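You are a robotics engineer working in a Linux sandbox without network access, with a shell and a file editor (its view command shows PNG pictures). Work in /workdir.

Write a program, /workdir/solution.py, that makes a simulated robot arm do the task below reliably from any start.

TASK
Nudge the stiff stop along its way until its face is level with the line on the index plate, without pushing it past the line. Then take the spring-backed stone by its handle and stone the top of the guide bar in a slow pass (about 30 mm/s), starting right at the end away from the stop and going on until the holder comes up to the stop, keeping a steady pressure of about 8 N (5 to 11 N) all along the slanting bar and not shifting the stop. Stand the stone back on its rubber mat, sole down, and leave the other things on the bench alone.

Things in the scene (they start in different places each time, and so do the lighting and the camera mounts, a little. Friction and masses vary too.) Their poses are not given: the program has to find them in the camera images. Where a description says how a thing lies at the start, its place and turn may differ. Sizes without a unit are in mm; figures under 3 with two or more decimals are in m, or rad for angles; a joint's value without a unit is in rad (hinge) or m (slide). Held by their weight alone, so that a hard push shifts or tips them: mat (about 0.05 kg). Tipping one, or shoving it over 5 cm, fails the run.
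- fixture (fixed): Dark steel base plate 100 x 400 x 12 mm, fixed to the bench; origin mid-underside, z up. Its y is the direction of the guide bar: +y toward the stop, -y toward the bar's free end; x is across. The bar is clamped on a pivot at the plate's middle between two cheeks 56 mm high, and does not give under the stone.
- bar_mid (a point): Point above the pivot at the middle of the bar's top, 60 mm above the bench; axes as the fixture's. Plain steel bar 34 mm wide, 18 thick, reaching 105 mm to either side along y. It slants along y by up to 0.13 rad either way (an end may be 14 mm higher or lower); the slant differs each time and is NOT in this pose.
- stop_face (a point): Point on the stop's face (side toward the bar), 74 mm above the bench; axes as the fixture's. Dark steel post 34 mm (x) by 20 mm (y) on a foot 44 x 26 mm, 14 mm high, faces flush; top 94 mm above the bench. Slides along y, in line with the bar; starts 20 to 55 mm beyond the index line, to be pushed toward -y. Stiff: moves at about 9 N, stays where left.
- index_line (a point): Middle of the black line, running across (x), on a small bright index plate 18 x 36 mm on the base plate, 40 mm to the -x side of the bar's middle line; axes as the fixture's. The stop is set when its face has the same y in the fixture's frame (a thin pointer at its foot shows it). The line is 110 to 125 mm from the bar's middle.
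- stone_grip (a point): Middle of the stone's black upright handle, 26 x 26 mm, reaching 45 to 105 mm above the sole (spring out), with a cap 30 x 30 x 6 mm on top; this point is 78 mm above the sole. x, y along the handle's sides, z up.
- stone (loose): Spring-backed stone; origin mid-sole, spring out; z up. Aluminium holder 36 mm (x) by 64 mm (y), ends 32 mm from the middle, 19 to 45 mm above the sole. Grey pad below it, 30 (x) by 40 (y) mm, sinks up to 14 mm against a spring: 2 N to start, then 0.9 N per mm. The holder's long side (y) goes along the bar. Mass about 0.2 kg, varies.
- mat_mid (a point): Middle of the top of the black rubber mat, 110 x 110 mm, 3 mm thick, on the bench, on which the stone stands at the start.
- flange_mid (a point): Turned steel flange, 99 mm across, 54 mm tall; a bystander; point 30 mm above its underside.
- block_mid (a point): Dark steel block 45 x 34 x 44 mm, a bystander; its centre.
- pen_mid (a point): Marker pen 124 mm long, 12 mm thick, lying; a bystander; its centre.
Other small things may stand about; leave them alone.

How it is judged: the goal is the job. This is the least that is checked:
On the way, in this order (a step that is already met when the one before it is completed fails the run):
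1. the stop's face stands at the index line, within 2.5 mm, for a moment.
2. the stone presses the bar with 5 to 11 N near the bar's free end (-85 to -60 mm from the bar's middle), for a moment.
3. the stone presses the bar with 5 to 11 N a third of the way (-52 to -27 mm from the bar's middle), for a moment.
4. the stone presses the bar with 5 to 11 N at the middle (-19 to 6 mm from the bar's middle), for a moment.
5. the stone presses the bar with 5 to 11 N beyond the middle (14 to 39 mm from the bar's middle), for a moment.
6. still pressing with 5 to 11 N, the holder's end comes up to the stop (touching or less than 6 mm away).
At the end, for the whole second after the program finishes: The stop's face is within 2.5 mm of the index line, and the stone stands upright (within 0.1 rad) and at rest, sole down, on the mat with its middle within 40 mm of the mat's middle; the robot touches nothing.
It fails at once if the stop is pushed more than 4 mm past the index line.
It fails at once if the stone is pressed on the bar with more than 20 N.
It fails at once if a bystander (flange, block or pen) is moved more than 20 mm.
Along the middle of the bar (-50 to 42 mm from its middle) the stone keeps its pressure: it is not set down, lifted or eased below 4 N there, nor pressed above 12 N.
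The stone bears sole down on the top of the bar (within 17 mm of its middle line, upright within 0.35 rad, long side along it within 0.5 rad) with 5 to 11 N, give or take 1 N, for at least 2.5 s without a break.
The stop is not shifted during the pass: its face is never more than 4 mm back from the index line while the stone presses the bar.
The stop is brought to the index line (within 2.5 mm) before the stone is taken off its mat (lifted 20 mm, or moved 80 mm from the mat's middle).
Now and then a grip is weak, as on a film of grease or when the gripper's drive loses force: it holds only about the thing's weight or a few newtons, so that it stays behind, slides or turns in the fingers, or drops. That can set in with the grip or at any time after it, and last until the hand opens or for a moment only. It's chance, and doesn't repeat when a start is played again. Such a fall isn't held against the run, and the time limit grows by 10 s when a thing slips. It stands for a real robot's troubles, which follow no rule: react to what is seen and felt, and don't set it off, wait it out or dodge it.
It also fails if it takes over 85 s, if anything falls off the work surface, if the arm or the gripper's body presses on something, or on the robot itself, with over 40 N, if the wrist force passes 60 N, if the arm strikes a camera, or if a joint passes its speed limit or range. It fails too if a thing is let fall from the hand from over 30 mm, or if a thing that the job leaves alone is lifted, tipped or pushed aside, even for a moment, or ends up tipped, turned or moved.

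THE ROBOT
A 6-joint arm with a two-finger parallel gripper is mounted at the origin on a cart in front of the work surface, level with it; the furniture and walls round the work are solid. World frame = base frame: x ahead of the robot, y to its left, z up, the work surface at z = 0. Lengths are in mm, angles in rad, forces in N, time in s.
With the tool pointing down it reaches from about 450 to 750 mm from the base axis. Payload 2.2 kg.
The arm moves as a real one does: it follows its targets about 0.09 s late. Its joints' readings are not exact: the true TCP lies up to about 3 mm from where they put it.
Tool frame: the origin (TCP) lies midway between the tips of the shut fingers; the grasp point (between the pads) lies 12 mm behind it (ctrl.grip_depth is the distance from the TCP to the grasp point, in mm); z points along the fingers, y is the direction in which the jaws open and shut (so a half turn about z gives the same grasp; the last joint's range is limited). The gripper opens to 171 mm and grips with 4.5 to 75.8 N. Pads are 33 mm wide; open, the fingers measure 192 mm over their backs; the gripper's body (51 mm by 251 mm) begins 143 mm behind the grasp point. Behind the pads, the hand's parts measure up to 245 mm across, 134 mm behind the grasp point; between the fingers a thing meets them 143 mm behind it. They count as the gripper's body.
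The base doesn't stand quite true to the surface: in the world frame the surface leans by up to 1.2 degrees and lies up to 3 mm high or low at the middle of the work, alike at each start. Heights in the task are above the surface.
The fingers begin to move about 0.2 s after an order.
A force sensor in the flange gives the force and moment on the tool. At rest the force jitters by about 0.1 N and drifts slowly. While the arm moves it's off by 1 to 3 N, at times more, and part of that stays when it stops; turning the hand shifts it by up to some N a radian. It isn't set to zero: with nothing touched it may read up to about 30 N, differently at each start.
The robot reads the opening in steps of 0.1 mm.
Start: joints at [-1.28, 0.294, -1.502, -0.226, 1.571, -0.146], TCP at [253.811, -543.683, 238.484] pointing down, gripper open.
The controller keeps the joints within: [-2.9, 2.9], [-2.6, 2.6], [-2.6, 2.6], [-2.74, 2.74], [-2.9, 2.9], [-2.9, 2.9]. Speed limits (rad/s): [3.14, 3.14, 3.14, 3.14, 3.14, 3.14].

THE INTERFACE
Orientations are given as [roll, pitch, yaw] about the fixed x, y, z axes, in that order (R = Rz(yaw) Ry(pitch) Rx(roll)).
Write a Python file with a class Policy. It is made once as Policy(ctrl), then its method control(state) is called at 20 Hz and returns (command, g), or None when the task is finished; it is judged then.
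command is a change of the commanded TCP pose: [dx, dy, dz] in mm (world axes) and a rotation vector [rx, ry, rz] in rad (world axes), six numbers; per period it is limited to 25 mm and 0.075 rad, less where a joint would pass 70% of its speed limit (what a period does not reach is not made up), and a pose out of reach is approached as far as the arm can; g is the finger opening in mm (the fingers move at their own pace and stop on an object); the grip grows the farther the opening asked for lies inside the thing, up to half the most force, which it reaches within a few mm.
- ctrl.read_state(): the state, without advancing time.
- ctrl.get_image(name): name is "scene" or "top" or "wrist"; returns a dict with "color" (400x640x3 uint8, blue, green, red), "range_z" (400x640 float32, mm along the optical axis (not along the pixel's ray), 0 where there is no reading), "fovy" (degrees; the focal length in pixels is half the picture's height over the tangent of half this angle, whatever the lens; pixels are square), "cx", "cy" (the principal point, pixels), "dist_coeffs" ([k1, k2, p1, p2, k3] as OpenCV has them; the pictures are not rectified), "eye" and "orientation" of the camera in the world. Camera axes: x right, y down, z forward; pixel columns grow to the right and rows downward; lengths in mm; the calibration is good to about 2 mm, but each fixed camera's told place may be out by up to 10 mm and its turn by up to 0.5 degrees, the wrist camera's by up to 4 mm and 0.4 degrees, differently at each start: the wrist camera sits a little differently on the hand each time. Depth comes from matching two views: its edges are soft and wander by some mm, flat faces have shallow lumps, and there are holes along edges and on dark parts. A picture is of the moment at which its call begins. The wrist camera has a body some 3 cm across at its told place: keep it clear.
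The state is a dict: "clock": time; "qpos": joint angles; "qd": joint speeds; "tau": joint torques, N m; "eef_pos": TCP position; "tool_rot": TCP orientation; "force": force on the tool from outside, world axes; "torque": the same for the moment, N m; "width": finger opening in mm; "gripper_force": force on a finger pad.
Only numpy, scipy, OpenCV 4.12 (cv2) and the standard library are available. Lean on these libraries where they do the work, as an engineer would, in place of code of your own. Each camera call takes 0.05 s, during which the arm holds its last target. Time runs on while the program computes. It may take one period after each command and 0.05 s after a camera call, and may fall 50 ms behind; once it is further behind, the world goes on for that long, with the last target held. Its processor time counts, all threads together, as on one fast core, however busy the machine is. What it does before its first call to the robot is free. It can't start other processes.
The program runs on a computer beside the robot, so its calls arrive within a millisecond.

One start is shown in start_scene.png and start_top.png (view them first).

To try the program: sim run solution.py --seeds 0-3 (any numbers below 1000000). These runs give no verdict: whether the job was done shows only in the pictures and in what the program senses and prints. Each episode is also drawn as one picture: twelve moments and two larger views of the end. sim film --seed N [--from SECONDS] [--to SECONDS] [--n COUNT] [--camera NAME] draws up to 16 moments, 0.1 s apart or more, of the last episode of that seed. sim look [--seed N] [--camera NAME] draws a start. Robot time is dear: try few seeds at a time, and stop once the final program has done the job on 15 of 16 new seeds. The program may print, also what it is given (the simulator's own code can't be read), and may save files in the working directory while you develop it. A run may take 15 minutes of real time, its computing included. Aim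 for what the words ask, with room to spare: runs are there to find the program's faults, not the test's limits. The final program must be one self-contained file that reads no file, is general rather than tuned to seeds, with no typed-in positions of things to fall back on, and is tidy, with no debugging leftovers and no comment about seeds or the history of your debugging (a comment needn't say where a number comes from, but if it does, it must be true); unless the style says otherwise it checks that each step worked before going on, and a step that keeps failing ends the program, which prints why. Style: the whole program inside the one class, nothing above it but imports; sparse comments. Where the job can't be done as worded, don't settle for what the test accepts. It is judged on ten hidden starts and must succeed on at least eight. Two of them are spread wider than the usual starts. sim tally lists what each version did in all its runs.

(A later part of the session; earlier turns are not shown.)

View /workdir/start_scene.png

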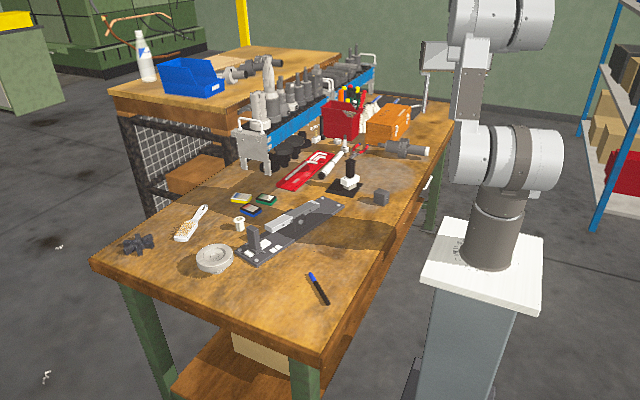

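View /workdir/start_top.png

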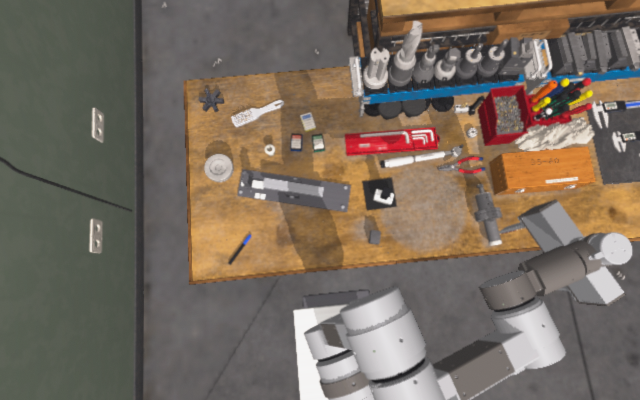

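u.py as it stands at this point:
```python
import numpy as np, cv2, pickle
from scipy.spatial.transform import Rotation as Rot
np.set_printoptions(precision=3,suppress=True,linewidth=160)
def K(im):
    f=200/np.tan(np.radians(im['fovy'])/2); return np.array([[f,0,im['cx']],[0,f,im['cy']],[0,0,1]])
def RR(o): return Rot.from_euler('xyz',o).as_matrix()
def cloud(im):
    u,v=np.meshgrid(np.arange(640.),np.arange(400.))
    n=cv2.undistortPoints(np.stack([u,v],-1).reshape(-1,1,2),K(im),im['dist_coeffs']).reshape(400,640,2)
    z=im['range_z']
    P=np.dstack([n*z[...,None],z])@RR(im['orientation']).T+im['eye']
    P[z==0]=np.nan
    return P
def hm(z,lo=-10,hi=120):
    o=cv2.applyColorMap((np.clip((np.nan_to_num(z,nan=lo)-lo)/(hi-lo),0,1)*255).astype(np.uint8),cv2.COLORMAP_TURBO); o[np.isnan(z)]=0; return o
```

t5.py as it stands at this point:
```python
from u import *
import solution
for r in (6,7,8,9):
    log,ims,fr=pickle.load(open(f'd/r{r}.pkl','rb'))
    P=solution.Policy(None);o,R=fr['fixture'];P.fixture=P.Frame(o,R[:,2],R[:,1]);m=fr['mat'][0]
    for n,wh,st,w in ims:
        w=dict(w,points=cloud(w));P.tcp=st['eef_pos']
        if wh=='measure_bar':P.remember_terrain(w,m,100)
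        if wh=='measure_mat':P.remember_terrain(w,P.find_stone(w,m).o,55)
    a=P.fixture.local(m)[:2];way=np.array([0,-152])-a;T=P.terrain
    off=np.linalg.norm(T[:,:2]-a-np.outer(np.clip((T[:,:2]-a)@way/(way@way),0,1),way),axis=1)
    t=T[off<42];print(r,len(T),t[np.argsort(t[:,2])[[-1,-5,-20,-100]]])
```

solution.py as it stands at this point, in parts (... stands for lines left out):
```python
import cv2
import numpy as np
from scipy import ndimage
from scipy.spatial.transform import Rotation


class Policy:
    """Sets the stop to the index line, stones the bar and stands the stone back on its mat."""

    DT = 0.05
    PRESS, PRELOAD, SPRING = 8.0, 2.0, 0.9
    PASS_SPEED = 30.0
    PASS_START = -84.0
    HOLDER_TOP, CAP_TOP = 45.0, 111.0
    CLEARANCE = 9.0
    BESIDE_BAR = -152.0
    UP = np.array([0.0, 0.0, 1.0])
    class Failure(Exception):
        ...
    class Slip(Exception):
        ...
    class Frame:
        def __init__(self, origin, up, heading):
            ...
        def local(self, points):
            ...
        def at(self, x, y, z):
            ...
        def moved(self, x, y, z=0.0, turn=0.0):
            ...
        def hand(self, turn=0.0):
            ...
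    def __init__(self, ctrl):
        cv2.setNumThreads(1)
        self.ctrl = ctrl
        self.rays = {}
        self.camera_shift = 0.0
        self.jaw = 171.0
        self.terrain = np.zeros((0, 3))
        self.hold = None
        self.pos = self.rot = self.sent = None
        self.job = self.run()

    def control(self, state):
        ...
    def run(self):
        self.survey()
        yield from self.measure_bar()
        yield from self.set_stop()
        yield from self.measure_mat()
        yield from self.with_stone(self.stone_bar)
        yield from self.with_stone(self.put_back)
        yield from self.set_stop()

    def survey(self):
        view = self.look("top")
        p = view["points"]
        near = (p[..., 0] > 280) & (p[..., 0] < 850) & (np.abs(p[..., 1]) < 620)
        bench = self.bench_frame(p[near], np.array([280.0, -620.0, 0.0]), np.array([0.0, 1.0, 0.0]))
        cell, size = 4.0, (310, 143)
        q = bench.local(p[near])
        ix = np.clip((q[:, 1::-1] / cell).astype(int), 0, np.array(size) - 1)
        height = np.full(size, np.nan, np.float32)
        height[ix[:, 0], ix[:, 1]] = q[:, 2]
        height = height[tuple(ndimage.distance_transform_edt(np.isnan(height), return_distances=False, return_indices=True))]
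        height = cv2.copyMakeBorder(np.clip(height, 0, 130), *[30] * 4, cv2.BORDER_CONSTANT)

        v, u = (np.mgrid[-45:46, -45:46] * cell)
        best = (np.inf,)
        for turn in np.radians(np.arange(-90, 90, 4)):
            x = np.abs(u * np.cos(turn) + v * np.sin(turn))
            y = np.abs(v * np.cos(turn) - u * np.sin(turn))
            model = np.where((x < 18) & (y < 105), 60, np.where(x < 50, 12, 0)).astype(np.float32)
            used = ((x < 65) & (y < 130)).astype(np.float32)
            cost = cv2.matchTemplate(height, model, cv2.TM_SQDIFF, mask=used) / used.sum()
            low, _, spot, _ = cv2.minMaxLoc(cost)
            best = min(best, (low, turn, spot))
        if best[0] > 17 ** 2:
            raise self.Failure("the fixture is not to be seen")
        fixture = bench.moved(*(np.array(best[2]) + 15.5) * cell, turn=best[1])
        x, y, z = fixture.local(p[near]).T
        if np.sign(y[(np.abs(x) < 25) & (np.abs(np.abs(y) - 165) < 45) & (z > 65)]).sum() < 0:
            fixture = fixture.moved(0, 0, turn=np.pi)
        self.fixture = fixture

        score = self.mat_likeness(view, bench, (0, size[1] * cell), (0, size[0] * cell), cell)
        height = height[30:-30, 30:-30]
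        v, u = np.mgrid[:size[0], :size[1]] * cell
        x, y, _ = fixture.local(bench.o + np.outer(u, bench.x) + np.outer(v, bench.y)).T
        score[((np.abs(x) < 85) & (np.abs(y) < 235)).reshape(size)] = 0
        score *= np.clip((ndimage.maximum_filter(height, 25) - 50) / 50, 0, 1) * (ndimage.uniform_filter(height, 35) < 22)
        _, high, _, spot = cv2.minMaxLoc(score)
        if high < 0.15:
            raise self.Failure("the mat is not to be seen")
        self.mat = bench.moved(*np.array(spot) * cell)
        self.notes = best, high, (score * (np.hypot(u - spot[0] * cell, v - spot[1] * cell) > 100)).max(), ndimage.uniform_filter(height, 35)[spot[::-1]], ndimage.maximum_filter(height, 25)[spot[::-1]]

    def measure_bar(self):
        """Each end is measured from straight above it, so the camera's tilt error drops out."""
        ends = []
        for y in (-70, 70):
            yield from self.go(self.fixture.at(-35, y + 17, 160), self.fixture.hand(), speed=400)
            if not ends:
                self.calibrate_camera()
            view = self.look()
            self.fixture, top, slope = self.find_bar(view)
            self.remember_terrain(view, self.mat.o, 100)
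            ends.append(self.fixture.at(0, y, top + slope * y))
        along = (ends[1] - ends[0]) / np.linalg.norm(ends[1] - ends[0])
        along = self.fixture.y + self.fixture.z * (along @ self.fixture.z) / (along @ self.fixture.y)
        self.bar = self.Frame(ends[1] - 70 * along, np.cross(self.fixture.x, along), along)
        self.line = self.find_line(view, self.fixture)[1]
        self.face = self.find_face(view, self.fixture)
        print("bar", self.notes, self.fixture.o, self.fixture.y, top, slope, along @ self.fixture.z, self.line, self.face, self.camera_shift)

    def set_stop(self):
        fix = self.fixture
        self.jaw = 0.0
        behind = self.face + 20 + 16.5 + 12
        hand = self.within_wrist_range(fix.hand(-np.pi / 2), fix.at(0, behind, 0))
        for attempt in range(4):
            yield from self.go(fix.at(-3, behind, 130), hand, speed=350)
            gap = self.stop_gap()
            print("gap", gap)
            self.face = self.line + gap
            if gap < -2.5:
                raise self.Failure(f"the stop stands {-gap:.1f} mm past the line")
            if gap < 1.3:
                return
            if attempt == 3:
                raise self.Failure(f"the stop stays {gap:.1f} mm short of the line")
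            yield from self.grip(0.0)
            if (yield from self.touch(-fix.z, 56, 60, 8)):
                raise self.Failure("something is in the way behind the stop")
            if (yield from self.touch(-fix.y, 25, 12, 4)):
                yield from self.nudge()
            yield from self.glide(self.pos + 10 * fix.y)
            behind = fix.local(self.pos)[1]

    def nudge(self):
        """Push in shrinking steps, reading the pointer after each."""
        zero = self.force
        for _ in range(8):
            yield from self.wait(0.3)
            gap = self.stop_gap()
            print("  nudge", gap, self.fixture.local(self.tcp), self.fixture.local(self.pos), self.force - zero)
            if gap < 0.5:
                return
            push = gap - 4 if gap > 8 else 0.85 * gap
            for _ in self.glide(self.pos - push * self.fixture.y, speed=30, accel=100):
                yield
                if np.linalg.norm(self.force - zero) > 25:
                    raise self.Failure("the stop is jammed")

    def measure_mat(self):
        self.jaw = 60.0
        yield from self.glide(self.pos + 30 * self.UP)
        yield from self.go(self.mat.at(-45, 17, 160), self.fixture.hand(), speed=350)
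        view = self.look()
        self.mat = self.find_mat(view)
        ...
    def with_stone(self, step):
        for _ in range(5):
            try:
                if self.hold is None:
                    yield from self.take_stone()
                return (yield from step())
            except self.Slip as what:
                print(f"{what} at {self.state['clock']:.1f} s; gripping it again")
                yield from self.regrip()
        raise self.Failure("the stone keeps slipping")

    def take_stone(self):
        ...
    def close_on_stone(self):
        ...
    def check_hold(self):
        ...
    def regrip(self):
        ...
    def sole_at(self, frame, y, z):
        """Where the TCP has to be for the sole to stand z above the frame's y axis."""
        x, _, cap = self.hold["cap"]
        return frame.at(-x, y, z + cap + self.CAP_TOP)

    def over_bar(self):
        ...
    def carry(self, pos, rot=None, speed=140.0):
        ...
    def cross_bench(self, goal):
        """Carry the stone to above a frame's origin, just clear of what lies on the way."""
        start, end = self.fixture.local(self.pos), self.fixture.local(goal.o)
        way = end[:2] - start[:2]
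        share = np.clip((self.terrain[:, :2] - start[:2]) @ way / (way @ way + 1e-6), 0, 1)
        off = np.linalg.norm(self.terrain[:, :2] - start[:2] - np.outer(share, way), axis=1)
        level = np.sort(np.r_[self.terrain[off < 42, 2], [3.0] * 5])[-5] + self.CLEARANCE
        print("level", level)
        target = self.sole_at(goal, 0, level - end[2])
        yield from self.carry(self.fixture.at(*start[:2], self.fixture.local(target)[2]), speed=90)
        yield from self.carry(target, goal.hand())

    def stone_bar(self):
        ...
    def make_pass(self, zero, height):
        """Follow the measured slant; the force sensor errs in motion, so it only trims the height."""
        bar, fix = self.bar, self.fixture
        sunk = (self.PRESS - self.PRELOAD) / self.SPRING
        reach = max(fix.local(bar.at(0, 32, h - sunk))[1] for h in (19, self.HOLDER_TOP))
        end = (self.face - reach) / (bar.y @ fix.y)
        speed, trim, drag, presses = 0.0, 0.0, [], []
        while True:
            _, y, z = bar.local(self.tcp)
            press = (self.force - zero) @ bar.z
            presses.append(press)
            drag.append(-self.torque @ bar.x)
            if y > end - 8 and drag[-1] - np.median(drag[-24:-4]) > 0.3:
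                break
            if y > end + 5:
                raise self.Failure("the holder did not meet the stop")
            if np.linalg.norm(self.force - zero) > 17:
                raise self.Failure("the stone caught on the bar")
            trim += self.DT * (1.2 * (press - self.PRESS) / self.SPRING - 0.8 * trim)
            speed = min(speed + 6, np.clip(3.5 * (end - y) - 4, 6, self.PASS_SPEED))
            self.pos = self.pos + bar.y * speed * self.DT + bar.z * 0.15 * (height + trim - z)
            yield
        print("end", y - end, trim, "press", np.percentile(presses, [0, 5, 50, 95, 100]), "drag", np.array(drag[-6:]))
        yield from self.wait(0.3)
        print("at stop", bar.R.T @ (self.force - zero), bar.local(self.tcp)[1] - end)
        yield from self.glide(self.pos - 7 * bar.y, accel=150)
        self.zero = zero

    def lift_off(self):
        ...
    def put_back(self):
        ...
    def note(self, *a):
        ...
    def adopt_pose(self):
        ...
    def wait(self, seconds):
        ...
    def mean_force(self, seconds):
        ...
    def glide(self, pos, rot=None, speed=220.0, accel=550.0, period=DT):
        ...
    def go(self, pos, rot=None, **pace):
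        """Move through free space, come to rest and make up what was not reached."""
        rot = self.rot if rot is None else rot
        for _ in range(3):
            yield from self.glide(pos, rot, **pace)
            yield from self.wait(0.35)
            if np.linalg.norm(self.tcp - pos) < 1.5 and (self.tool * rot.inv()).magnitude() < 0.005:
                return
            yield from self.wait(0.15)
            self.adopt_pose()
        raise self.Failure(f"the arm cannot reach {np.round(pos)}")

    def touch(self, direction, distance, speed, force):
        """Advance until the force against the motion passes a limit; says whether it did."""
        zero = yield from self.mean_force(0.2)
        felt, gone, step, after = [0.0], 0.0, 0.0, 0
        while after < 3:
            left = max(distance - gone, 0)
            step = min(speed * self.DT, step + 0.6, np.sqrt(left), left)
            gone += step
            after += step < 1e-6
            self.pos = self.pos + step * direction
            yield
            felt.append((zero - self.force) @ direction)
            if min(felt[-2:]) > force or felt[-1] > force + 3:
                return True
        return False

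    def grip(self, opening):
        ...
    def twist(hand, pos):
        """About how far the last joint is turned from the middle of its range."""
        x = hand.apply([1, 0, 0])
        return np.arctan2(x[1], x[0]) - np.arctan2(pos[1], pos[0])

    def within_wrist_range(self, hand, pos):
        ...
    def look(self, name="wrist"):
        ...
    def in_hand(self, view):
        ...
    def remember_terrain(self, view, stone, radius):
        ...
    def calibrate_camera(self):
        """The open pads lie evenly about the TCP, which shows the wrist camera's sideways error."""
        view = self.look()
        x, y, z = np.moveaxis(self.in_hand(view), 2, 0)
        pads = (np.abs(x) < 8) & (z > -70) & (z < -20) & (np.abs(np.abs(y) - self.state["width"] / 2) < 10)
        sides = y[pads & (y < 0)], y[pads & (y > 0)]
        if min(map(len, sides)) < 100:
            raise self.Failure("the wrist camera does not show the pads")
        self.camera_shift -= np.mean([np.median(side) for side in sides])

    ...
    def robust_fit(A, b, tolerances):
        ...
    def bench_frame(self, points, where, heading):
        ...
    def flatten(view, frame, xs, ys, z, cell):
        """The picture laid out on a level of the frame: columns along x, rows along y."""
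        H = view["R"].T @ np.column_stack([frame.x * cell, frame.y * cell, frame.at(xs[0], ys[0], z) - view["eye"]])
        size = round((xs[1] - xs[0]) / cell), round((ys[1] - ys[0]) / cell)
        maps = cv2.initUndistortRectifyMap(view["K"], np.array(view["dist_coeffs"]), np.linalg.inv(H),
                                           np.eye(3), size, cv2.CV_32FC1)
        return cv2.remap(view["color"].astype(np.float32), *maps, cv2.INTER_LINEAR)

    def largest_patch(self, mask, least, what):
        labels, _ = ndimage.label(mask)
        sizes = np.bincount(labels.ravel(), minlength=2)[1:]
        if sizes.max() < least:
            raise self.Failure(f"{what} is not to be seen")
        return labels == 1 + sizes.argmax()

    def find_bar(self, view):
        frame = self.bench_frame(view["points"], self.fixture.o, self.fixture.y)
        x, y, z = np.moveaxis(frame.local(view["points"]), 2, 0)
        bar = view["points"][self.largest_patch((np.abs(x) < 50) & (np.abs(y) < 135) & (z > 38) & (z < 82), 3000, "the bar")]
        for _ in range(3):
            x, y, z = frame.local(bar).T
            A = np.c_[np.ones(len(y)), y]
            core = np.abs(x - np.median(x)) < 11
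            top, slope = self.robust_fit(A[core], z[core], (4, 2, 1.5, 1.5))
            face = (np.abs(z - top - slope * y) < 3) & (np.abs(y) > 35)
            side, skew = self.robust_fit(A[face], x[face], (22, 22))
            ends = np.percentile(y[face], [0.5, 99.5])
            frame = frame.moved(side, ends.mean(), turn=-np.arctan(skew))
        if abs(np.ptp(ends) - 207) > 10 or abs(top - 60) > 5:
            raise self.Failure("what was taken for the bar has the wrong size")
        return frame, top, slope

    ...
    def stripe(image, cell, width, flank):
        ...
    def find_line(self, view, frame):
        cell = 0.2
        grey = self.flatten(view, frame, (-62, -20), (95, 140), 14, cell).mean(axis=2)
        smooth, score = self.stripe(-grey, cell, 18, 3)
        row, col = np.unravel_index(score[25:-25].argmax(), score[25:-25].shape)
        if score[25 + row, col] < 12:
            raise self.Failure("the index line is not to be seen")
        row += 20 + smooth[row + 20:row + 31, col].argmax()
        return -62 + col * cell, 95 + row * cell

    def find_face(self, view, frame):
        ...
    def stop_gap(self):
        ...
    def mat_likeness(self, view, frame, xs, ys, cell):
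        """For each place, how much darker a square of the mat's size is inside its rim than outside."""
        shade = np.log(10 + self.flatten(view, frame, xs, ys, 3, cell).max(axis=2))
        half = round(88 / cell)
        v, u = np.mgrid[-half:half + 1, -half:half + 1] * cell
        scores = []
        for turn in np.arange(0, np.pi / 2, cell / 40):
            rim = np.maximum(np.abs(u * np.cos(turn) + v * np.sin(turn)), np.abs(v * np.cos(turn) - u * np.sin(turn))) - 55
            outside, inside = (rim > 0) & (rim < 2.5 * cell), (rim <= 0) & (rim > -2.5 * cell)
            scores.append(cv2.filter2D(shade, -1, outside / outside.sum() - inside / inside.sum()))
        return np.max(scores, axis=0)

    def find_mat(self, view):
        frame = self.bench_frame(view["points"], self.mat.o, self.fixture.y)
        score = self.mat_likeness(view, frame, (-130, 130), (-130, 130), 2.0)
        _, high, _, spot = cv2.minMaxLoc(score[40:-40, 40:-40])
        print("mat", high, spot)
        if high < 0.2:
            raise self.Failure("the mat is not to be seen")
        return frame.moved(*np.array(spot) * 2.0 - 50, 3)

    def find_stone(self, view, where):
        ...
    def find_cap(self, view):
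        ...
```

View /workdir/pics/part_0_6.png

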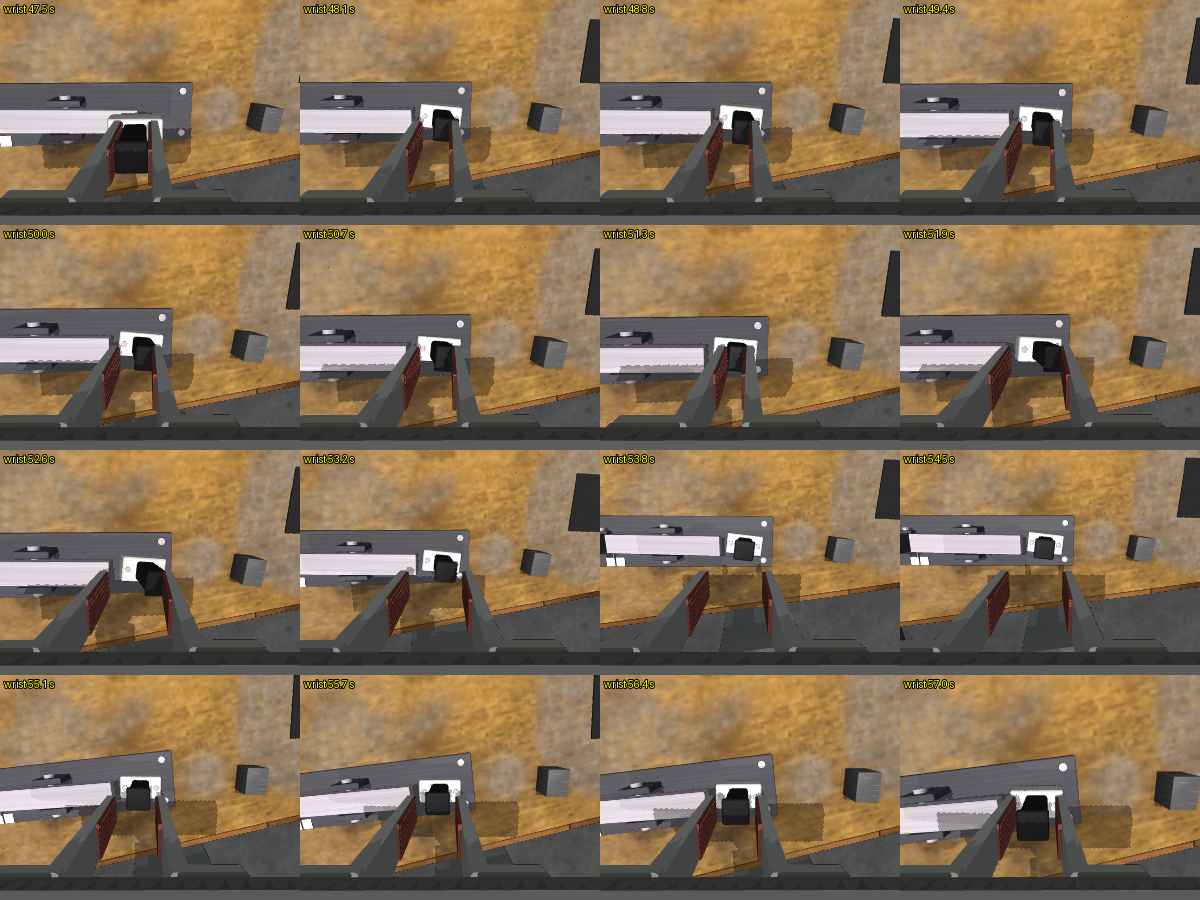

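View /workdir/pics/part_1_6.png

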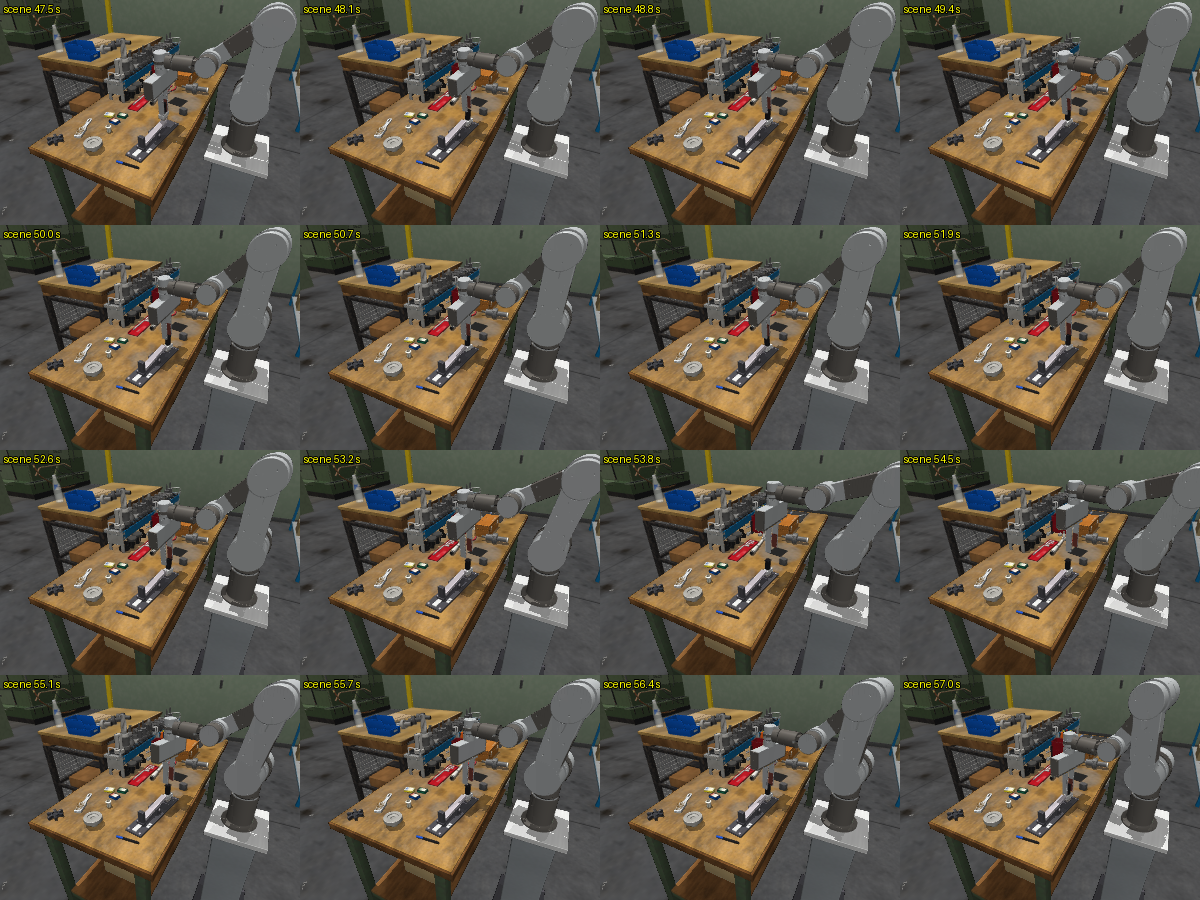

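```bash
cd /workdir; cp solution.py old1.py; cat > solution.py <<'E'
import cv2
import numpy as np
from scipy import ndimage
from scipy.spatial.transform import Rotation


class Policy:
    """Sets the stop to the index line, stones the bar and stands the stone back on its mat.

    The steps are generators: they change the target pose and yield once per control period.
    """

    DT = 0.05
    PRESS, PRELOAD, SPRING = 8.0, 2.0, 0.9
    PASS_SPEED, PASS_START = 30.0, -84.0
    HOLDER_BOTTOM, HOLDER_TOP, HOLDER_END, CAP_TOP = 19.0, 45.0, 32.0, 111.0
    HANDLE = CAP_TOP - HOLDER_TOP
    STOP_THICKNESS, HALF_PAD, HALF_POINTER = 20.0, 16.5, 0.8
    CLEARANCE, BEFORE_BAR = 9.0, -152.0
    UP = np.array([0.0, 0.0, 1.0])

    class Failure(Exception):
        pass

    class Slip(Exception):
        pass

    class Frame:
        def __init__(self, origin, up, heading):
            z = up / np.linalg.norm(up)
            x = np.cross(heading, z)
            x /= np.linalg.norm(x)
            self.o, self.x, self.y, self.z = np.array(origin, float), x, np.cross(z, x), z
            self.R = np.column_stack([self.x, self.y, self.z])

        def local(self, points):
            return (points - self.o) @ self.R

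        def at(self, x, y, z):
            return self.o + self.R @ [x, y, z]

        def moved(self, x, y, z=0.0, turn=0.0):
            return type(self)(self.at(x, y, z), self.z, self.R @ [-np.sin(turn), np.cos(turn), 0])

        def hand(self, turn=0.0):
            """The tool pointing down this frame's z; unturned, the jaws close along its y."""
            return Rotation.from_matrix(self.R) * Rotation.from_euler("xz", [np.pi, turn])

    def __init__(self, ctrl):
        cv2.setNumThreads(1)
        self.ctrl = ctrl
        self.rays = {}
        self.camera_shift = 0.0
        self.terrain = np.zeros((0, 3))
        self.jaw = 171.0
        self.hold = self.sent = None
        self.job = self.run()

    def control(self, state):
        self.state = state
        self.tcp = np.array(state["eef_pos"])
        self.tool = Rotation.from_euler("xyz", state["tool_rot"])
        self.force, self.torque = np.array(state["force"]), np.array(state["torque"])
        if self.sent is None:
            self.rest_force = self.force
            self.adopt_pose()
        try:
            if np.linalg.norm(self.force - self.rest_force) > 40:
                raise self.Failure("the hand ran into something")
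            next(self.job)
        except StopIteration:
            return None
        except self.Failure as why:
            print(f"Gave up: {why}")
            return None
        step = np.r_[self.pos - self.sent[0], (self.rot * self.sent[1].inv()).as_rotvec()]
        self.sent = self.pos, self.rot
        return step, self.jaw

    def run(self):
        self.survey()
        yield from self.measure_bar()
        yield from self.set_stop()
        yield from self.measure_mat()
        yield from self.with_stone(self.stone_bar)
        yield from self.with_stone(self.put_back)
        if self.state["clock"] < 79:
            yield from self.set_stop()
        else:
            print("No time left to look at the stop again")

    # Measuring and setting the stop

    def measure_bar(self):
        """Each half is measured from above it, so that the camera's tilt error drops out of the slant."""
        ends = []
        for y in (-70, 70):
            yield from self.go(self.fixture.at(-35, y + 17, 160), self.fixture.hand(), speed=400)
            if not ends:
                self.calibrate_camera()
            view = self.look()
            self.fixture, top, slope = self.find_bar(view)
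            self.remember_terrain(view, self.mat.o, 100)
            ends.append(self.fixture.at(0, y, top + slope * y))
        fix = self.fixture
        _, run, rise = (ends[1] - ends[0]) @ fix.R
        along = fix.y + fix.z * rise / run
        self.bar = self.Frame(ends[1] - 70 * along, np.cross(fix.x, along), along)
        self.line = self.find_line(view, fix)[1]
        self.face = self.find_face(view, fix)

    def measure_mat(self):
        self.jaw = 60.0
        yield from self.glide(self.pos + 30 * self.UP)
        yield from self.go(self.mat.at(-45, 17, 160), self.fixture.hand(), speed=350)
        view = self.look()
        self.mat = self.find_mat(view)
        self.remember_terrain(view, self.find_stone(view).o, 55)

    def set_stop(self):
        fix = self.fixture
        self.jaw = 0.0
        behind = self.face + self.STOP_THICKNESS + self.HALF_PAD + 12
        hand = fix.hand(-np.pi / 2)
        hand = fix.hand(-np.pi / 2 + max(0, -2.7 - self.twist(hand, fix.at(0, behind, 0))))
        for tries_left in (3, 2, 1, 0):
            yield from self.go(fix.at(-3, behind, 130), hand, speed=350)
            gap = self.stop_gap()
            self.face = self.line + gap
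            if gap < -2.5:
                raise self.Failure(f"the stop stands {-gap:.1f} mm past the line")
            if gap < 1.3:
                print(f"The stop stands {gap:+.1f} mm from the line")
                return
            if not tries_left:
                raise self.Failure(f"the stop stays {gap:.1f} mm short of the line")
            yield from self.grip(0.0)
            if (yield from self.touch(-fix.z, 56, 60, 8, relief=8)):
                behind += 6
                continue
            if (yield from self.touch(-fix.y, 25, 12, 4)):
                yield from self.nudge()
            yield from self.glide(self.pos + 12 * fix.y)
            behind = fix.local(self.pos)[1]

    def nudge(self):
        """Push in shrinking steps, reading the pointer after each."""
        zero = self.force
        for _ in range(8):
            yield from self.wait(0.3)
            gap = self.stop_gap()
            if gap < 0.5:
                return
            push = gap - 4 if gap > 8 else 0.85 * gap
            for _ in self.glide(self.pos - push * self.fixture.y, speed=30, accel=100):
                yield
                if np.linalg.norm(self.force - zero) > 20:
                    raise self.Failure("the stop is jammed")

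    # Holding the stone

    def with_stone(self, step):
        for attempt in range(5):
            try:
                if self.hold is None:
                    yield from self.take_stone()
                return (yield from step())
            except self.Slip as what:
                print(f"At {self.state['clock']:.1f} s {what}")
                yield from self.recover(in_place=attempt % 2 == 0)
        raise self.Failure("the stone keeps slipping")

    def take_stone(self):
        stone = self.find_stone(self.look())
        if abs(self.twist(stone.hand(), stone.o)) > 2.4:
            stone = stone.moved(0, 0, turn=np.pi)
        self.jaw = 44.0
        yield from self.go(stone.at(0, 0, self.CAP_TOP + 14), stone.hand())
        yield from self.grip(44.0)
        if (yield from self.touch(-stone.z, 14 + self.HANDLE - 9, 70, 6, relief=14)):
            raise self.Slip("the fingers struck the stone's cap")
        yield from self.close_on_stone()

    def close_on_stone(self):
        """The fingertips rest on the holder, so that they press it down directly."""
        yield from self.grip(36.0)
        if not (yield from self.touch(self.rot.apply(self.UP), 22, 8, 2.5)):
            raise self.Slip("the fingertips did not meet the holder")
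        yield from self.grip(10.0)
        view = self.look()
        cap = self.find_cap(view)
        if cap is None or not 25 < self.state["width"] < 32 or abs(cap[0]) > 8 or abs(cap[1] + self.HANDLE) > 8:
            raise self.Slip("the stone was not seated in the hand")
        x, y, z = self.in_hand(view)
        on_cap = (np.abs(x - cap[0]) < 10) & (np.abs(y) < 9) & (np.abs(z - cap[1]) < 3)
        on_holder = (x - cap[0] > 8) & (np.abs(y) < 30) & (np.abs(z - cap[1] - self.HANDLE) < 4)
        if (on_holder & (np.abs(y) > 23)).sum() < 60:
            raise self.Slip("the stone was crosswise in the hand")
        self.hold = {"x": cap[0], "sole": cap[1] + self.CAP_TOP,
                     "depth": view["range_z"], "patches": (on_cap, on_holder)}

    def check_hold(self):
        depth = self.ctrl.get_image("wrist")["range_z"]
        for patch in self.hold["patches"]:
            seen = patch & (depth > 0)
            if seen.sum() > 40 and np.median(np.abs(depth[seen] - self.hold["depth"][seen])) > 2.5:
                raise self.Slip("the stone slipped")
        if self.state["width"] < 22:
            raise self.Slip("the stone left the hand")

    def recover(self, in_place):
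        """Stand the stone on what is below and close on it again; failing that, stand back for a new look."""
        was_held, self.hold = self.hold is not None, None
        down = self.rot.apply(self.UP)
        yield from self.wait(0.3)
        if was_held and self.state["width"] > 22:
            yield from self.touch(down, self.fixture.local(self.tcp)[2] - 35, 25, 3.0, relief=3)
            if in_place:
                try:
                    return (yield from self.reseat(down))
                except self.Slip as what:
                    print(f"At {self.state['clock']:.1f} s {what}")
        yield from self.grip(56.0)
        yield from self.glide(self.pos - 85 * down)
        x, y, z = self.fixture.local(self.pos)
        yield from self.go(self.fixture.at(x - 45, y, max(z, 205)), self.fixture.hand())

    def reseat(self, down):
        yield from self.grip(36.0)
        cap = self.find_cap(self.look())
        if cap is None or abs(cap[0]) > 7 or cap[1] > -15:
            raise self.Slip("the stone no longer stood between the fingers")
        room = cap[1] + self.HANDLE - 8
        if room < 0:
            yield from self.glide(self.pos - 4 * down)
            yield from self.wait(0.2)
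        elif (yield from self.touch(down, room, 40, 4.0, relief=8)):
            raise self.Slip("the fingers caught on the stone")
        yield from self.close_on_stone()

    def hover(self, frame, y, z):
        """Where the TCP has to be for the sole to stand z above the frame's y axis."""
        return frame.at(-self.hold["x"], y, z + self.hold["sole"])

    def sole(self):
        return self.pos + self.rot.apply([self.hold["x"], 0, self.hold["sole"]])

    def over_bar(self):
        x, y, z = self.bar.local(self.sole())
        return abs(x) < 20 and y > -135 and z > -15

    def carry(self, pos, rot=None, speed=140.0):
        """Every other period goes to a picture of the stone in the hand."""
        for _ in self.glide(pos, rot, speed, accel=300, period=2 * self.DT):
            yield
            self.check_hold()

    def cross_bench(self, goal):
        """Carry the stone to above a frame's origin, just clear of what lies on the way."""
        start, end = self.fixture.local(self.sole()), self.fixture.local(goal.o)
        way, spots = end[:2] - start[:2], self.terrain[:, :2] - start[:2]
        share = np.clip(spots @ way / (way @ way + 1e-6), 0, 1)
        near = np.linalg.norm(spots - np.outer(share, way), axis=1) < 41
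        level = np.sort(np.r_[self.terrain[near, 2], [3.0] * 5])[-5] + self.CLEARANCE
        yield from self.carry(self.pos + (level - start[2]) * self.fixture.z, speed=100)
        yield from self.carry(self.hover(goal, 0, level - end[2]), goal.hand())

    def lift_off(self):
        y = self.bar.local(self.pos)[1]
        yield from self.carry(self.hover(self.bar, y - 3, self.CLEARANCE), self.bar.hand(), 40)

    # Stoning

    def stone_bar(self):
        bar = self.bar
        if self.over_bar():
            yield from self.lift_off()
        else:
            yield from self.cross_bench(self.fixture.moved(0, self.BEFORE_BAR))
            yield from self.carry(self.hover(bar, self.BEFORE_BAR, self.CLEARANCE), bar.hand(), 100)
        start = self.hover(bar, self.PASS_START, self.CLEARANCE)
        yield from self.carry(start, bar.hand(), 100)
        yield from self.go(start)
        zero = yield from self.mean_force(0.4)
        self.check_hold()
        if not (yield from self.touch(-bar.z, self.CLEARANCE + 14, 8, 6.0)):
            raise self.Slip("the stone did not meet the bar")
        for _ in range(5):
            yield from self.wait(0.2)
            press = ((yield from self.mean_force(0.3)) - zero) @ bar.z
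            deeper = (self.PRESS - press) / self.SPRING
            if abs(deeper) < 0.8:
                self.check_hold()
                return (yield from self.make_pass(zero, bar.local(self.tcp)[2] - deeper))
            yield from self.glide(self.pos - bar.z * np.clip(0.8 * deeper, -4, 4), accel=100)
        raise self.Slip("the pressure did not settle")

    def make_pass(self, zero, height):
        """Follow the measured slant up to a light touch on the stop, which shows in the wrist's moment.

        The force sensor errs in motion, so its reading only trims the height.
        """
        bar, fix = self.bar, self.fixture
        sunk = (self.PRESS - self.PRELOAD) / self.SPRING
        reach = max(fix.local(bar.at(0, self.HOLDER_END, h - sunk))[1] for h in (self.HOLDER_BOTTOM, self.HOLDER_TOP))
        end = (self.face - reach) / (bar.y @ fix.y)
        speed, trim, drags, presses = 0.0, 0.0, [], []
        while True:
            _, y, z = bar.local(self.tcp)
            presses.append((self.force - zero) @ bar.z)
            drags.append(-self.torque @ bar.x)
            if y > end - 12 and drags[-1] - np.median(drags[-24:-4]) > (0.3 if y > end - 3.5 else 1.2):
                break
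            if y > end + 10:
                raise self.Failure("the holder did not meet the stop")
            if np.linalg.norm(self.force - zero) > 18:
                raise self.Failure("the stone caught on the bar")
            trim += self.DT * (1.2 * (presses[-1] - self.PRESS) / self.SPRING - 0.8 * trim)
            speed = min(speed + 6, np.clip(3.5 * (end - y) - 4, 6, self.PASS_SPEED))
            self.pos = self.pos + bar.y * speed * self.DT + bar.z * 0.15 * (height + trim - z)
            yield
        felt = ndimage.uniform_filter1d(presses, 3)
        print(f"Stoned the bar with {felt.min():.1f} to {felt.max():.1f} N; "
              f"met the stop {y - end:+.1f} mm from where it was seen")
        if felt.min() < 5 or felt.max() > 11:
            print("The pressure read outside 5 to 11 N during the pass")
        yield from self.wait(0.3)
        yield from self.glide(self.pos - 6 * bar.y, accel=150)

    def put_back(self):
        mat = self.mat
        if self.over_bar():
            yield from self.lift_off()
            yield from self.carry(self.hover(self.bar, self.BEFORE_BAR, self.CLEARANCE))
        yield from self.cross_bench(mat)
        yield from self.carry(self.hover(mat, 0, 6), speed=80)
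        if not (yield from self.touch(-mat.z, 18, 10, 3.0, relief=2)):
            raise self.Slip("the stone did not meet the mat")
        self.hold = None
        yield from self.grip(56.0)
        yield from self.go(mat.at(0, 0, 160), speed=200)
        x, y, z = mat.local(self.find_stone(self.look()).o)
        if np.hypot(x, y) > 25 or abs(z) > 5:
            raise self.Slip("the stone did not stand in the middle of the mat")
        print(f"The stone stands {np.hypot(x, y):.0f} mm from the mat's middle")

    # Motion

    def adopt_pose(self):
        self.pos, self.rot = self.sent = self.tcp, self.tool

    def wait(self, seconds):
        for _ in range(round(seconds / self.DT)):
            yield

    def mean_force(self, seconds):
        readings = []
        for _ in self.wait(seconds):
            yield
            readings.append(self.force)
        return np.mean(readings, axis=0)

    def glide(self, pos, rot=None, speed=220.0, accel=550.0, period=DT):
        p0, r0 = self.pos, self.rot
        turn = np.zeros(3) if rot is None else (rot * r0.inv()).as_rotvec()
        length, angle = np.linalg.norm(pos - p0), np.linalg.norm(turn)
        seconds = max(1.5 * length / speed, np.sqrt(6 * length / accel),
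                      1.5 * angle / 0.066 * period, np.sqrt(1.5 * angle))
        count = int(seconds / period) + 1
        for u in np.arange(1, count + 1) / count:
            u = u * u * (3 - 2 * u)
            self.pos, self.rot = p0 + u * (pos - p0), Rotation.from_rotvec(u * turn) * r0
            yield

    def go(self, pos, rot=None, speed=220.0):
        """Move through free space, come to rest and make up what was not reached."""
        rot = self.rot if rot is None else rot
        for _ in range(4):
            yield from self.glide(pos, rot, speed)
            for patience in (0.35, 0.25):
                yield from self.wait(patience)
                if np.linalg.norm(self.tcp - pos) < 1.5 and (self.tool * rot.inv()).magnitude() < 0.005:
                    return
            self.adopt_pose()
        raise self.Failure(f"the arm cannot reach {np.round(pos)}")

    def touch(self, direction, distance, speed, force, relief=0.0):
        """Advance until the force against the motion passes a limit; says whether it did."""
        zero = yield from self.mean_force(0.2)
        felt, gone, step, idle = [0.0], 0.0, 0.0, 0
        while idle < 3:
            left = max(distance - gone, 0)
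            step = min(speed * self.DT, step + 0.6, np.sqrt(left), left)
            gone += step
            idle += step < 1e-6
            self.pos = self.pos + step * direction
            yield
            felt.append((zero - self.force) @ direction)
            if min(felt[-2:]) > force or felt[-1] > force + 3:
                if relief:
                    yield from self.glide(self.pos - relief * direction)
                return True
        return False

    def grip(self, opening):
        if self.jaw == opening and abs(self.state["width"] - opening) < 1.5:
            return
        self.jaw = opening
        widths = []
        while len(widths) < 8 or (np.ptp(widths[-4:]) > 0.25 and len(widths) < 50):
            yield
            widths.append(self.state["width"])

    @staticmethod
    def twist(hand, pos):
        """About how far the last joint is turned from the middle of its range."""
        x = hand.apply([1, 0, 0])
        return np.arctan2(x[1], x[0]) - np.arctan2(pos[1], pos[0])

    # Vision

    def look(self, name="wrist"):
        view = self.ctrl.get_image(name)
        rows, cols = view["range_z"].shape
        f = rows / 2 / np.tan(np.radians(view["fovy"]) / 2)
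        view["K"] = np.array([[f, 0, view["cx"]], [0, f, view["cy"]], [0, 0, 1]])
        if name not in self.rays:
            pixels = np.mgrid[:cols, :rows].T.reshape(-1, 1, 2).astype(np.float32)
            flat = cv2.undistortPoints(pixels, view["K"], np.array(view["dist_coeffs"]))
            self.rays[name] = np.dstack([flat.reshape(rows, cols, 2), np.ones((rows, cols), np.float32)])
        view["R"] = Rotation.from_euler("xyz", view["orientation"]).as_matrix()
        view["eye"] = np.array(view["eye"]) + self.tool.apply([0, self.camera_shift * (name == "wrist"), 0])
        depth = np.where(view["range_z"] > 0, view["range_z"], np.nan)
        view["points"] = cv2.transform(self.rays[name] * depth[..., None], np.c_[view["R"], view["eye"]])
        return view

    def in_hand(self, view):
        return np.moveaxis((view["points"] - self.tcp) @ self.tool.as_matrix(), 2, 0)

    def calibrate_camera(self):
        """The open pads lie evenly about the TCP, which shows the wrist camera's sideways error."""
        x, y, z = self.in_hand(self.look())
        pads = (np.abs(x) < 8) & (z > -70) & (z < -20) & (np.abs(np.abs(y) - self.state["width"] / 2) < 10)
        sides = y[pads & (y < 0)], y[pads & (y > 0)]
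        if min(map(len, sides)) < 30:
            raise self.Failure("the wrist camera does not show the pads")
        self.camera_shift -= np.mean([np.median(side) for side in sides])

    def remember_terrain(self, view, stone, radius):
        p = view["points"][cv2.morphologyEx(view["range_z"], cv2.MORPH_GRADIENT, np.ones((3, 3))) < 4][::3]
        q = self.fixture.local(p[np.linalg.norm(p[:, :2] - stone[:2], axis=1) > radius])
        self.terrain = np.r_[self.terrain, q[(q[:, 2] > 6) & (q[:, 2] < 135)]]

    @staticmethod
    def robust_fit(A, b, tolerances):
        keep = np.ones(len(b), bool)
        for tolerance in tolerances:
            fit = np.linalg.lstsq(A[keep], b[keep], rcond=None)[0]
            keep = np.abs(b - A @ fit) < tolerance
        return fit

    def bench_frame(self, points, where, heading):
        p = points.reshape(-1, 3)[::7]
        p = p[np.abs(p[:, 2]) < 25]
        A = np.c_[p[:, :2] - where[:2], np.ones(len(p))]
        a, b, c = self.robust_fit(A, p[:, 2], (8, 5, 3, 2.5, 2, 2, 2))
        return self.Frame([*where[:2], c], np.array([-a, -b, 1]), heading)

    @staticmethod
    def flatten(view, frame, xs, ys, z, cell):
        """The picture laid out on a level of the frame: columns along x, rows along y."""
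        corner = frame.at(xs[0], ys[0], z) - view["eye"]
        H = view["R"].T @ np.column_stack([frame.x * cell, frame.y * cell, corner])
        size = round((xs[1] - xs[0]) / cell), round((ys[1] - ys[0]) / cell)
        maps = cv2.initUndistortRectifyMap(view["K"], np.array(view["dist_coeffs"]), np.linalg.inv(H),
                                           np.eye(3), size, cv2.CV_32FC1)
        return cv2.remap(view["color"].astype(np.float32), *maps, cv2.INTER_LINEAR)

    @staticmethod
    def patches(mask, least):
        """The mask's connected parts, bridging holes in the depth, largest first."""
        _, labels = cv2.connectedComponents(cv2.dilate(mask.astype(np.uint8), np.ones((3, 3))))
        sizes = np.bincount(labels[mask])
        return [mask & (labels == k) for k in np.argsort(-sizes) if sizes[k] >= least]

    def largest_patch(self, mask, least, what):
        found = self.patches(mask, least)
        if not found:
            raise self.Failure(f"{what} is not to be seen")
        return found[0]

    def survey(self):
        """Find the fixture and the mat roughly, in a height map of the bench within the arm's reach."""
        view, cell, size = self.look("top"), 4.0, (310, 143)
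        p = view["points"]
        p = p[(p[..., 0] > 280) & (p[..., 0] < 850) & (np.abs(p[..., 1]) < 620)]
        bench = self.bench_frame(p, np.array([280.0, -620.0]), np.array([0.0, 1.0, 0.0]))
        q = bench.local(p)
        rows, cols = np.clip((q[:, 1::-1] / cell).astype(int), 0, np.array(size) - 1).T
        height = np.full(size, np.nan, np.float32)
        height[rows, cols] = np.clip(q[:, 2], 0, 130)
        nearest = ndimage.distance_transform_edt(np.isnan(height), return_distances=False, return_indices=True)
        height = height[tuple(nearest)]

        spot, turn = self.match_fixture(height, cell)
        self.fixture = bench.moved(*spot, turn=turn)
        x, y, z = self.fixture.local(p).T
        stop = (np.abs(x) < 25) & (np.abs(np.abs(y) - 170) < 45) & (z > 65)
        if np.sign(y[stop]).sum() < 0:
            self.fixture = self.fixture.moved(0, 0, turn=np.pi)

        score = self.mat_likeness(view, bench, (0, size[1] * cell), (0, size[0] * cell), cell)
        score *= np.clip((ndimage.maximum_filter(height, 25) - 50) / 50, 0, 1)
        score[ndimage.uniform_filter(height, 35) > 22] = 0
        v, u = np.mgrid[:size[0], :size[1]] * cell
        x, y, _ = self.fixture.local(bench.o + np.outer(u, bench.x) + np.outer(v, bench.y)).T
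        score[((np.abs(x) < 85) & (np.abs(y) < 235)).reshape(size)] = 0
        _, high, _, spot = cv2.minMaxLoc(score)
        if high < 0.15:
            raise self.Failure("the mat is not to be seen")
        self.mat = bench.moved(*np.array(spot) * cell)

    def match_fixture(self, height, cell):
        height = cv2.copyMakeBorder(height, 30, 30, 30, 30, cv2.BORDER_CONSTANT)
        v, u = np.mgrid[-45:46, -45:46] * cell
        best = (np.inf,)
        for turn in np.radians(np.arange(-90, 90, 4)):
            x = np.abs(u * np.cos(turn) + v * np.sin(turn))
            y = np.abs(v * np.cos(turn) - u * np.sin(turn))
            model = np.where((x < 18) & (y < 105), 60, np.where(x < 50, 12, 0)).astype(np.float32)
            used = ((x < 65) & (y < 130)).astype(np.float32)
            low, _, spot, _ = cv2.minMaxLoc(cv2.matchTemplate(height, model, cv2.TM_SQDIFF, mask=used))
            best = min(best, (low / used.sum(), spot, turn))
        if best[0] > 17 ** 2:
            raise self.Failure("the fixture is not to be seen")
        return (np.array(best[1]) + 15.5) * cell, best[2]

    def find_bar(self, view):
        """The fixture's frame, and the height and slope of the bar's top in it."""
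        frame = self.bench_frame(view["points"], self.fixture.o, self.fixture.y)
        x, y, z = np.moveaxis(frame.local(view["points"]), 2, 0)
        region = (np.abs(x) < 55) & (np.abs(y) < 140) & (z > 38) & (z < 82)
        bar = view["points"][self.largest_patch(region, 3000, "the bar")]
        for _ in range(3):
            x, y, z = frame.local(bar).T
            A = np.c_[np.ones(len(y)), y]
            core = (np.abs(x - np.median(x)) < 11) & (np.abs(y - np.median(y)) < 95)
            top, slope = self.robust_fit(A[core], z[core], (4, 2, 1.5, 1.5))
            face = (np.abs(z - top - slope * y) < 3) & (np.abs(y) > 35) & (np.abs(y) < 125)
            side, skew = self.robust_fit(A[face], x[face], (22, 22))
            ends = np.percentile(y[face], [0.5, 99.5])
            frame = frame.moved(side, ends.mean(), turn=-np.arctan(skew))
        if abs(np.ptp(ends) - 207) > 10 or abs(top - 60) > 5:
            raise self.Failure("what was taken for the bar has the wrong size")
        return frame, top, slope

    @staticmethod
    def brightest_stripe(image, cell, length, margin):
        """Row, column and contrast of the thin stripe along the rows that most outshines both its flanks."""
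        smooth = cv2.GaussianBlur(cv2.blur(image, (round(length / cell) | 1, 1)), (1, 0), 1, sigmaY=0.5 / cell)
        flank, margin = round(2.8 / cell), round(margin / cell)
        score = smooth - np.maximum(np.roll(smooth, flank, 0), np.roll(smooth, -flank, 0))
        _, contrast, _, (col, row) = cv2.minMaxLoc(score[margin:-margin])
        row += margin - 4
        return row + smooth[row:row + 9, col].argmax(), col, contrast

    def find_line(self, view, frame):
        cell = 0.2
        grey = self.flatten(view, frame, (-62, -20), (95, 140), 14, cell).mean(axis=2)
        row, col, contrast = self.brightest_stripe(-grey, cell, 18, 5)
        if contrast < 12:
            raise self.Failure("the index line is not to be seen")
        return -62 + col * cell, 95 + row * cell

    def find_face(self, view, frame):
        x, y, z = np.moveaxis(frame.local(view["points"]), 2, 0)
        top = self.largest_patch((np.abs(x) < 30) & (y > 100) & (y < 225) & (np.abs(z - 94) < 4), 150, "the stop")
        return np.percentile(y[top], [3, 97]).mean() - self.STOP_THICKNESS / 2

    def stop_gap(self):
        """How far the stop's face stands beyond the index line: by its pointer, else by depth."""
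        view, cell = self.look(), 0.2
        frame = self.bench_frame(view["points"], self.fixture.at(0, self.line, 0), self.fixture.y).moved(0, -self.line)
        x, line = self.find_line(view, frame)
        face = self.find_face(view, frame)
        grey = self.flatten(view, frame, (x + 11, x + 16), (face - 7, face + 9), 15, cell).mean(axis=(1, 2))
        row, _, contrast = self.brightest_stripe(grey[:, None], cell, 0, 4.5)
        if contrast > 8:
            face += row * cell - 7 - self.HALF_POINTER
        return face - line

    def mat_likeness(self, view, frame, xs, ys, cell):
        """For each place, how much darker a square of the mat's size is inside its rim than outside."""
        shade = np.log(10 + self.flatten(view, frame, xs, ys, 3, cell).max(axis=2))
        half = round(88 / cell)
        v, u = np.mgrid[-half:half + 1, -half:half + 1] * cell
        scores = []
        for turn in np.arange(0, np.pi / 2, cell / 40):
            x, y = u * np.cos(turn) + v * np.sin(turn), v * np.cos(turn) - u * np.sin(turn)
            rim = np.maximum(np.abs(x), np.abs(y)) - 55
            outside, inside = (rim > 0) & (rim < 2.5 * cell), (rim <= 0) & (rim > -2.5 * cell)
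            scores.append(cv2.filter2D(shade, -1, outside / outside.sum() - inside / inside.sum()))
        return np.max(scores, axis=0)

    def find_mat(self, view):
        frame = self.bench_frame(view["points"], self.mat.o, self.fixture.y)
        score = self.mat_likeness(view, frame, (-130, 130), (-130, 130), 2.0)
        _, high, _, spot = cv2.minMaxLoc(score[40:-40, 40:-40])
        if high < 0.15:
            raise self.Failure("the mat is not to be seen")
        return frame.moved(*np.array(spot) * 2.0 - 50, 3)

    def find_stone(self, view):
        """The frame at the sole of the stone, standing on the bench or on the bar."""
        bench = self.bench_frame(view["points"], self.tcp, self.fixture.y)
        height = bench.local(view["points"])[..., 2]
        for patch in self.patches((height > 104) & (height < bench.local(self.tcp)[2] - 12), 150):
            on_bar = np.median(height[patch]) > 145
            frame = self.Frame(bench.o, self.bar.z, self.bar.y) if on_bar else bench
            q = frame.local(view["points"])
            x, y, z = np.moveaxis(q, 2, 0)
            top = np.median(z[patch])
            cap = patch & (np.abs(z - top) < 4)
            if cap.sum() < 100:
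                continue
            centre, size, _ = cv2.minAreaRect(q[cap][:, :2].astype(np.float32))
            holder = (np.hypot(x - centre[0], y - centre[1]) < 38) & (np.abs(z - top + self.HANDLE) < 3)
            holder = (q[ndimage.binary_opening(holder, np.ones((3, 3)))][:, :2] - centre).astype(np.float32)
            if max(size) > 42 or len(holder) < 150:
                continue
            # The cap may hide one end of the holder, hence the mirrored points.
            _, size, angle = cv2.minAreaRect(np.r_[holder, -holder])
            turn = np.radians(angle + 90 * (size[0] > size[1]))
            return frame.moved(*centre, top - self.CAP_TOP, (turn + np.pi / 2) % np.pi - np.pi / 2)
        raise self.Failure("the stone is not to be seen standing upright")

    def find_cap(self, view):
        """The tool's x and z of the middle of the cap's top between the fingers, or None."""
        x, y, z = self.in_hand(view)
        between = (np.abs(x) < 35) & (np.abs(y) < 9) & (z > -85) & (z < 15)
        if between.sum() < 150:
            return None
        top = between & (np.abs(z - np.percentile(z[between], 20, method="nearest")) < 3)
        edges = np.percentile(x[top], [1, 99])
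        return (edges.mean(), np.median(z[top])) if 20 < np.ptp(edges) < 36 else None
E
cat > t6.py <<'E'
from u import *
import solution,time
for r in (2,3,4,5,6,7,8,9):
    log,ims,fr=pickle.load(open(f'd/r{r}.pkl','rb'))
    class C:
        def get_image(s,n):
            w=dict(cur);w['eye']=w['eye']-(P.tool.apply([0,fr['camera_shift'],0]) if i>1 else 0);return w
    P=solution.Policy(C());o=[]
    for i,(n,wh,st,cur) in enumerate(ims):
        P.state=st;P.tcp=st['eef_pos'];P.tool=Rot.from_euler('xyz',st['tool_rot'])
        if wh=='survey':P.survey()
        elif 'calib' in wh:P.calibrate_camera()
        elif wh=='measure_bar':
            v=P.look();P.fixture,a,b=P.find_bar(v);P.line=fr['line'];o.append('s%.3f'%b)
            if i==3:o.append('L%.1f/%.1f F%.1f'%(P.find_line(v,P.fixture)[1],P.line,P.find_face(v,P.fixture)))
        elif 'gap' in wh:o.append('%.1f'%P.stop_gap())
        elif wh=='measure_mat' or wh.endswith('put_back'):
            v=P.look();s=P.find_stone(v);o.append(str(P.find_mat(v).local(s.o).round(1))+'%.2f'%np.arctan2(s.y[0],s.y[1]))
        elif 'close_on' in wh:o.append(str(np.array(P.find_cap(P.look()))))
    print(r,*o)
E
python3 t6.py
```

```text
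2 s-0.017 s-0.017 L120.2/120.2 F151.0 32.2 31.7 4.2 0.8 0.2 -0.1 [-1.2 -0.9  0.5]0.22
3 s-0.019 s-0.017 L124.2/124.2 F143.8 20.9 21.1 4.3 0.6 0.2 -0.2 [-18.2  -3.6  -0.1]-1.02 [  1.72  -64.104]
4 s-0.018 s-0.017 L118.0/118.0 F147.8 31.5 31.6 4.2 0.5 0.5 [ 10.  -11.8   0.2]0.95 [  0.731 -61.838] [-1.   0.3  0.3]0.29 0.3
5 s-0.019 s-0.017 L111.8/111.8 F151.9 41.9 41.7 4.9 0.9 0.1 0.1 [  4.8 -16.9  -0.1]1.03 [  2.079 -67.424] [-10.5  -7.1  -0.2]0.10 -0.1
6 s-0.052 s-0.051 L116.0/116.0 F161.1 46.8 47.0 4.5 0.7 0.0 -0.0 [  9.1 -16.4  -0.1]0.36 [  1.378 -67.23 ] [-1.2  0.7 -0.2]0.09 -0.1
7 s0.120 s0.122 L114.0/114.0 F154.5 42.1 42.1 5.3 0.9 0.1 0.2 [10.4 -0.7 -0.4]-0.59 [  0.533 -67.175] [-1.1  1.6 -0.4]0.03 -0.1
8 s-0.025 s-0.023 L123.4/123.4 F151.1 29.0 29.3 4.6 0.7 -0.0 -0.0 [-10.4  -2.   -0.4]0.99 [  0.63 -65.87] [-1.5 -1.4 -0.6]0.29 -0.1
9 s-0.130 s-0.129 L113.8/113.8 F144.3 32.1 32.1 5.1 0.9 -0.1 0.2 [-3.5 19.7 -0.5]-0.82 [  0.934 -67.15 ] [ 0.1  1.4 -0.5]-0.03 0.2
```

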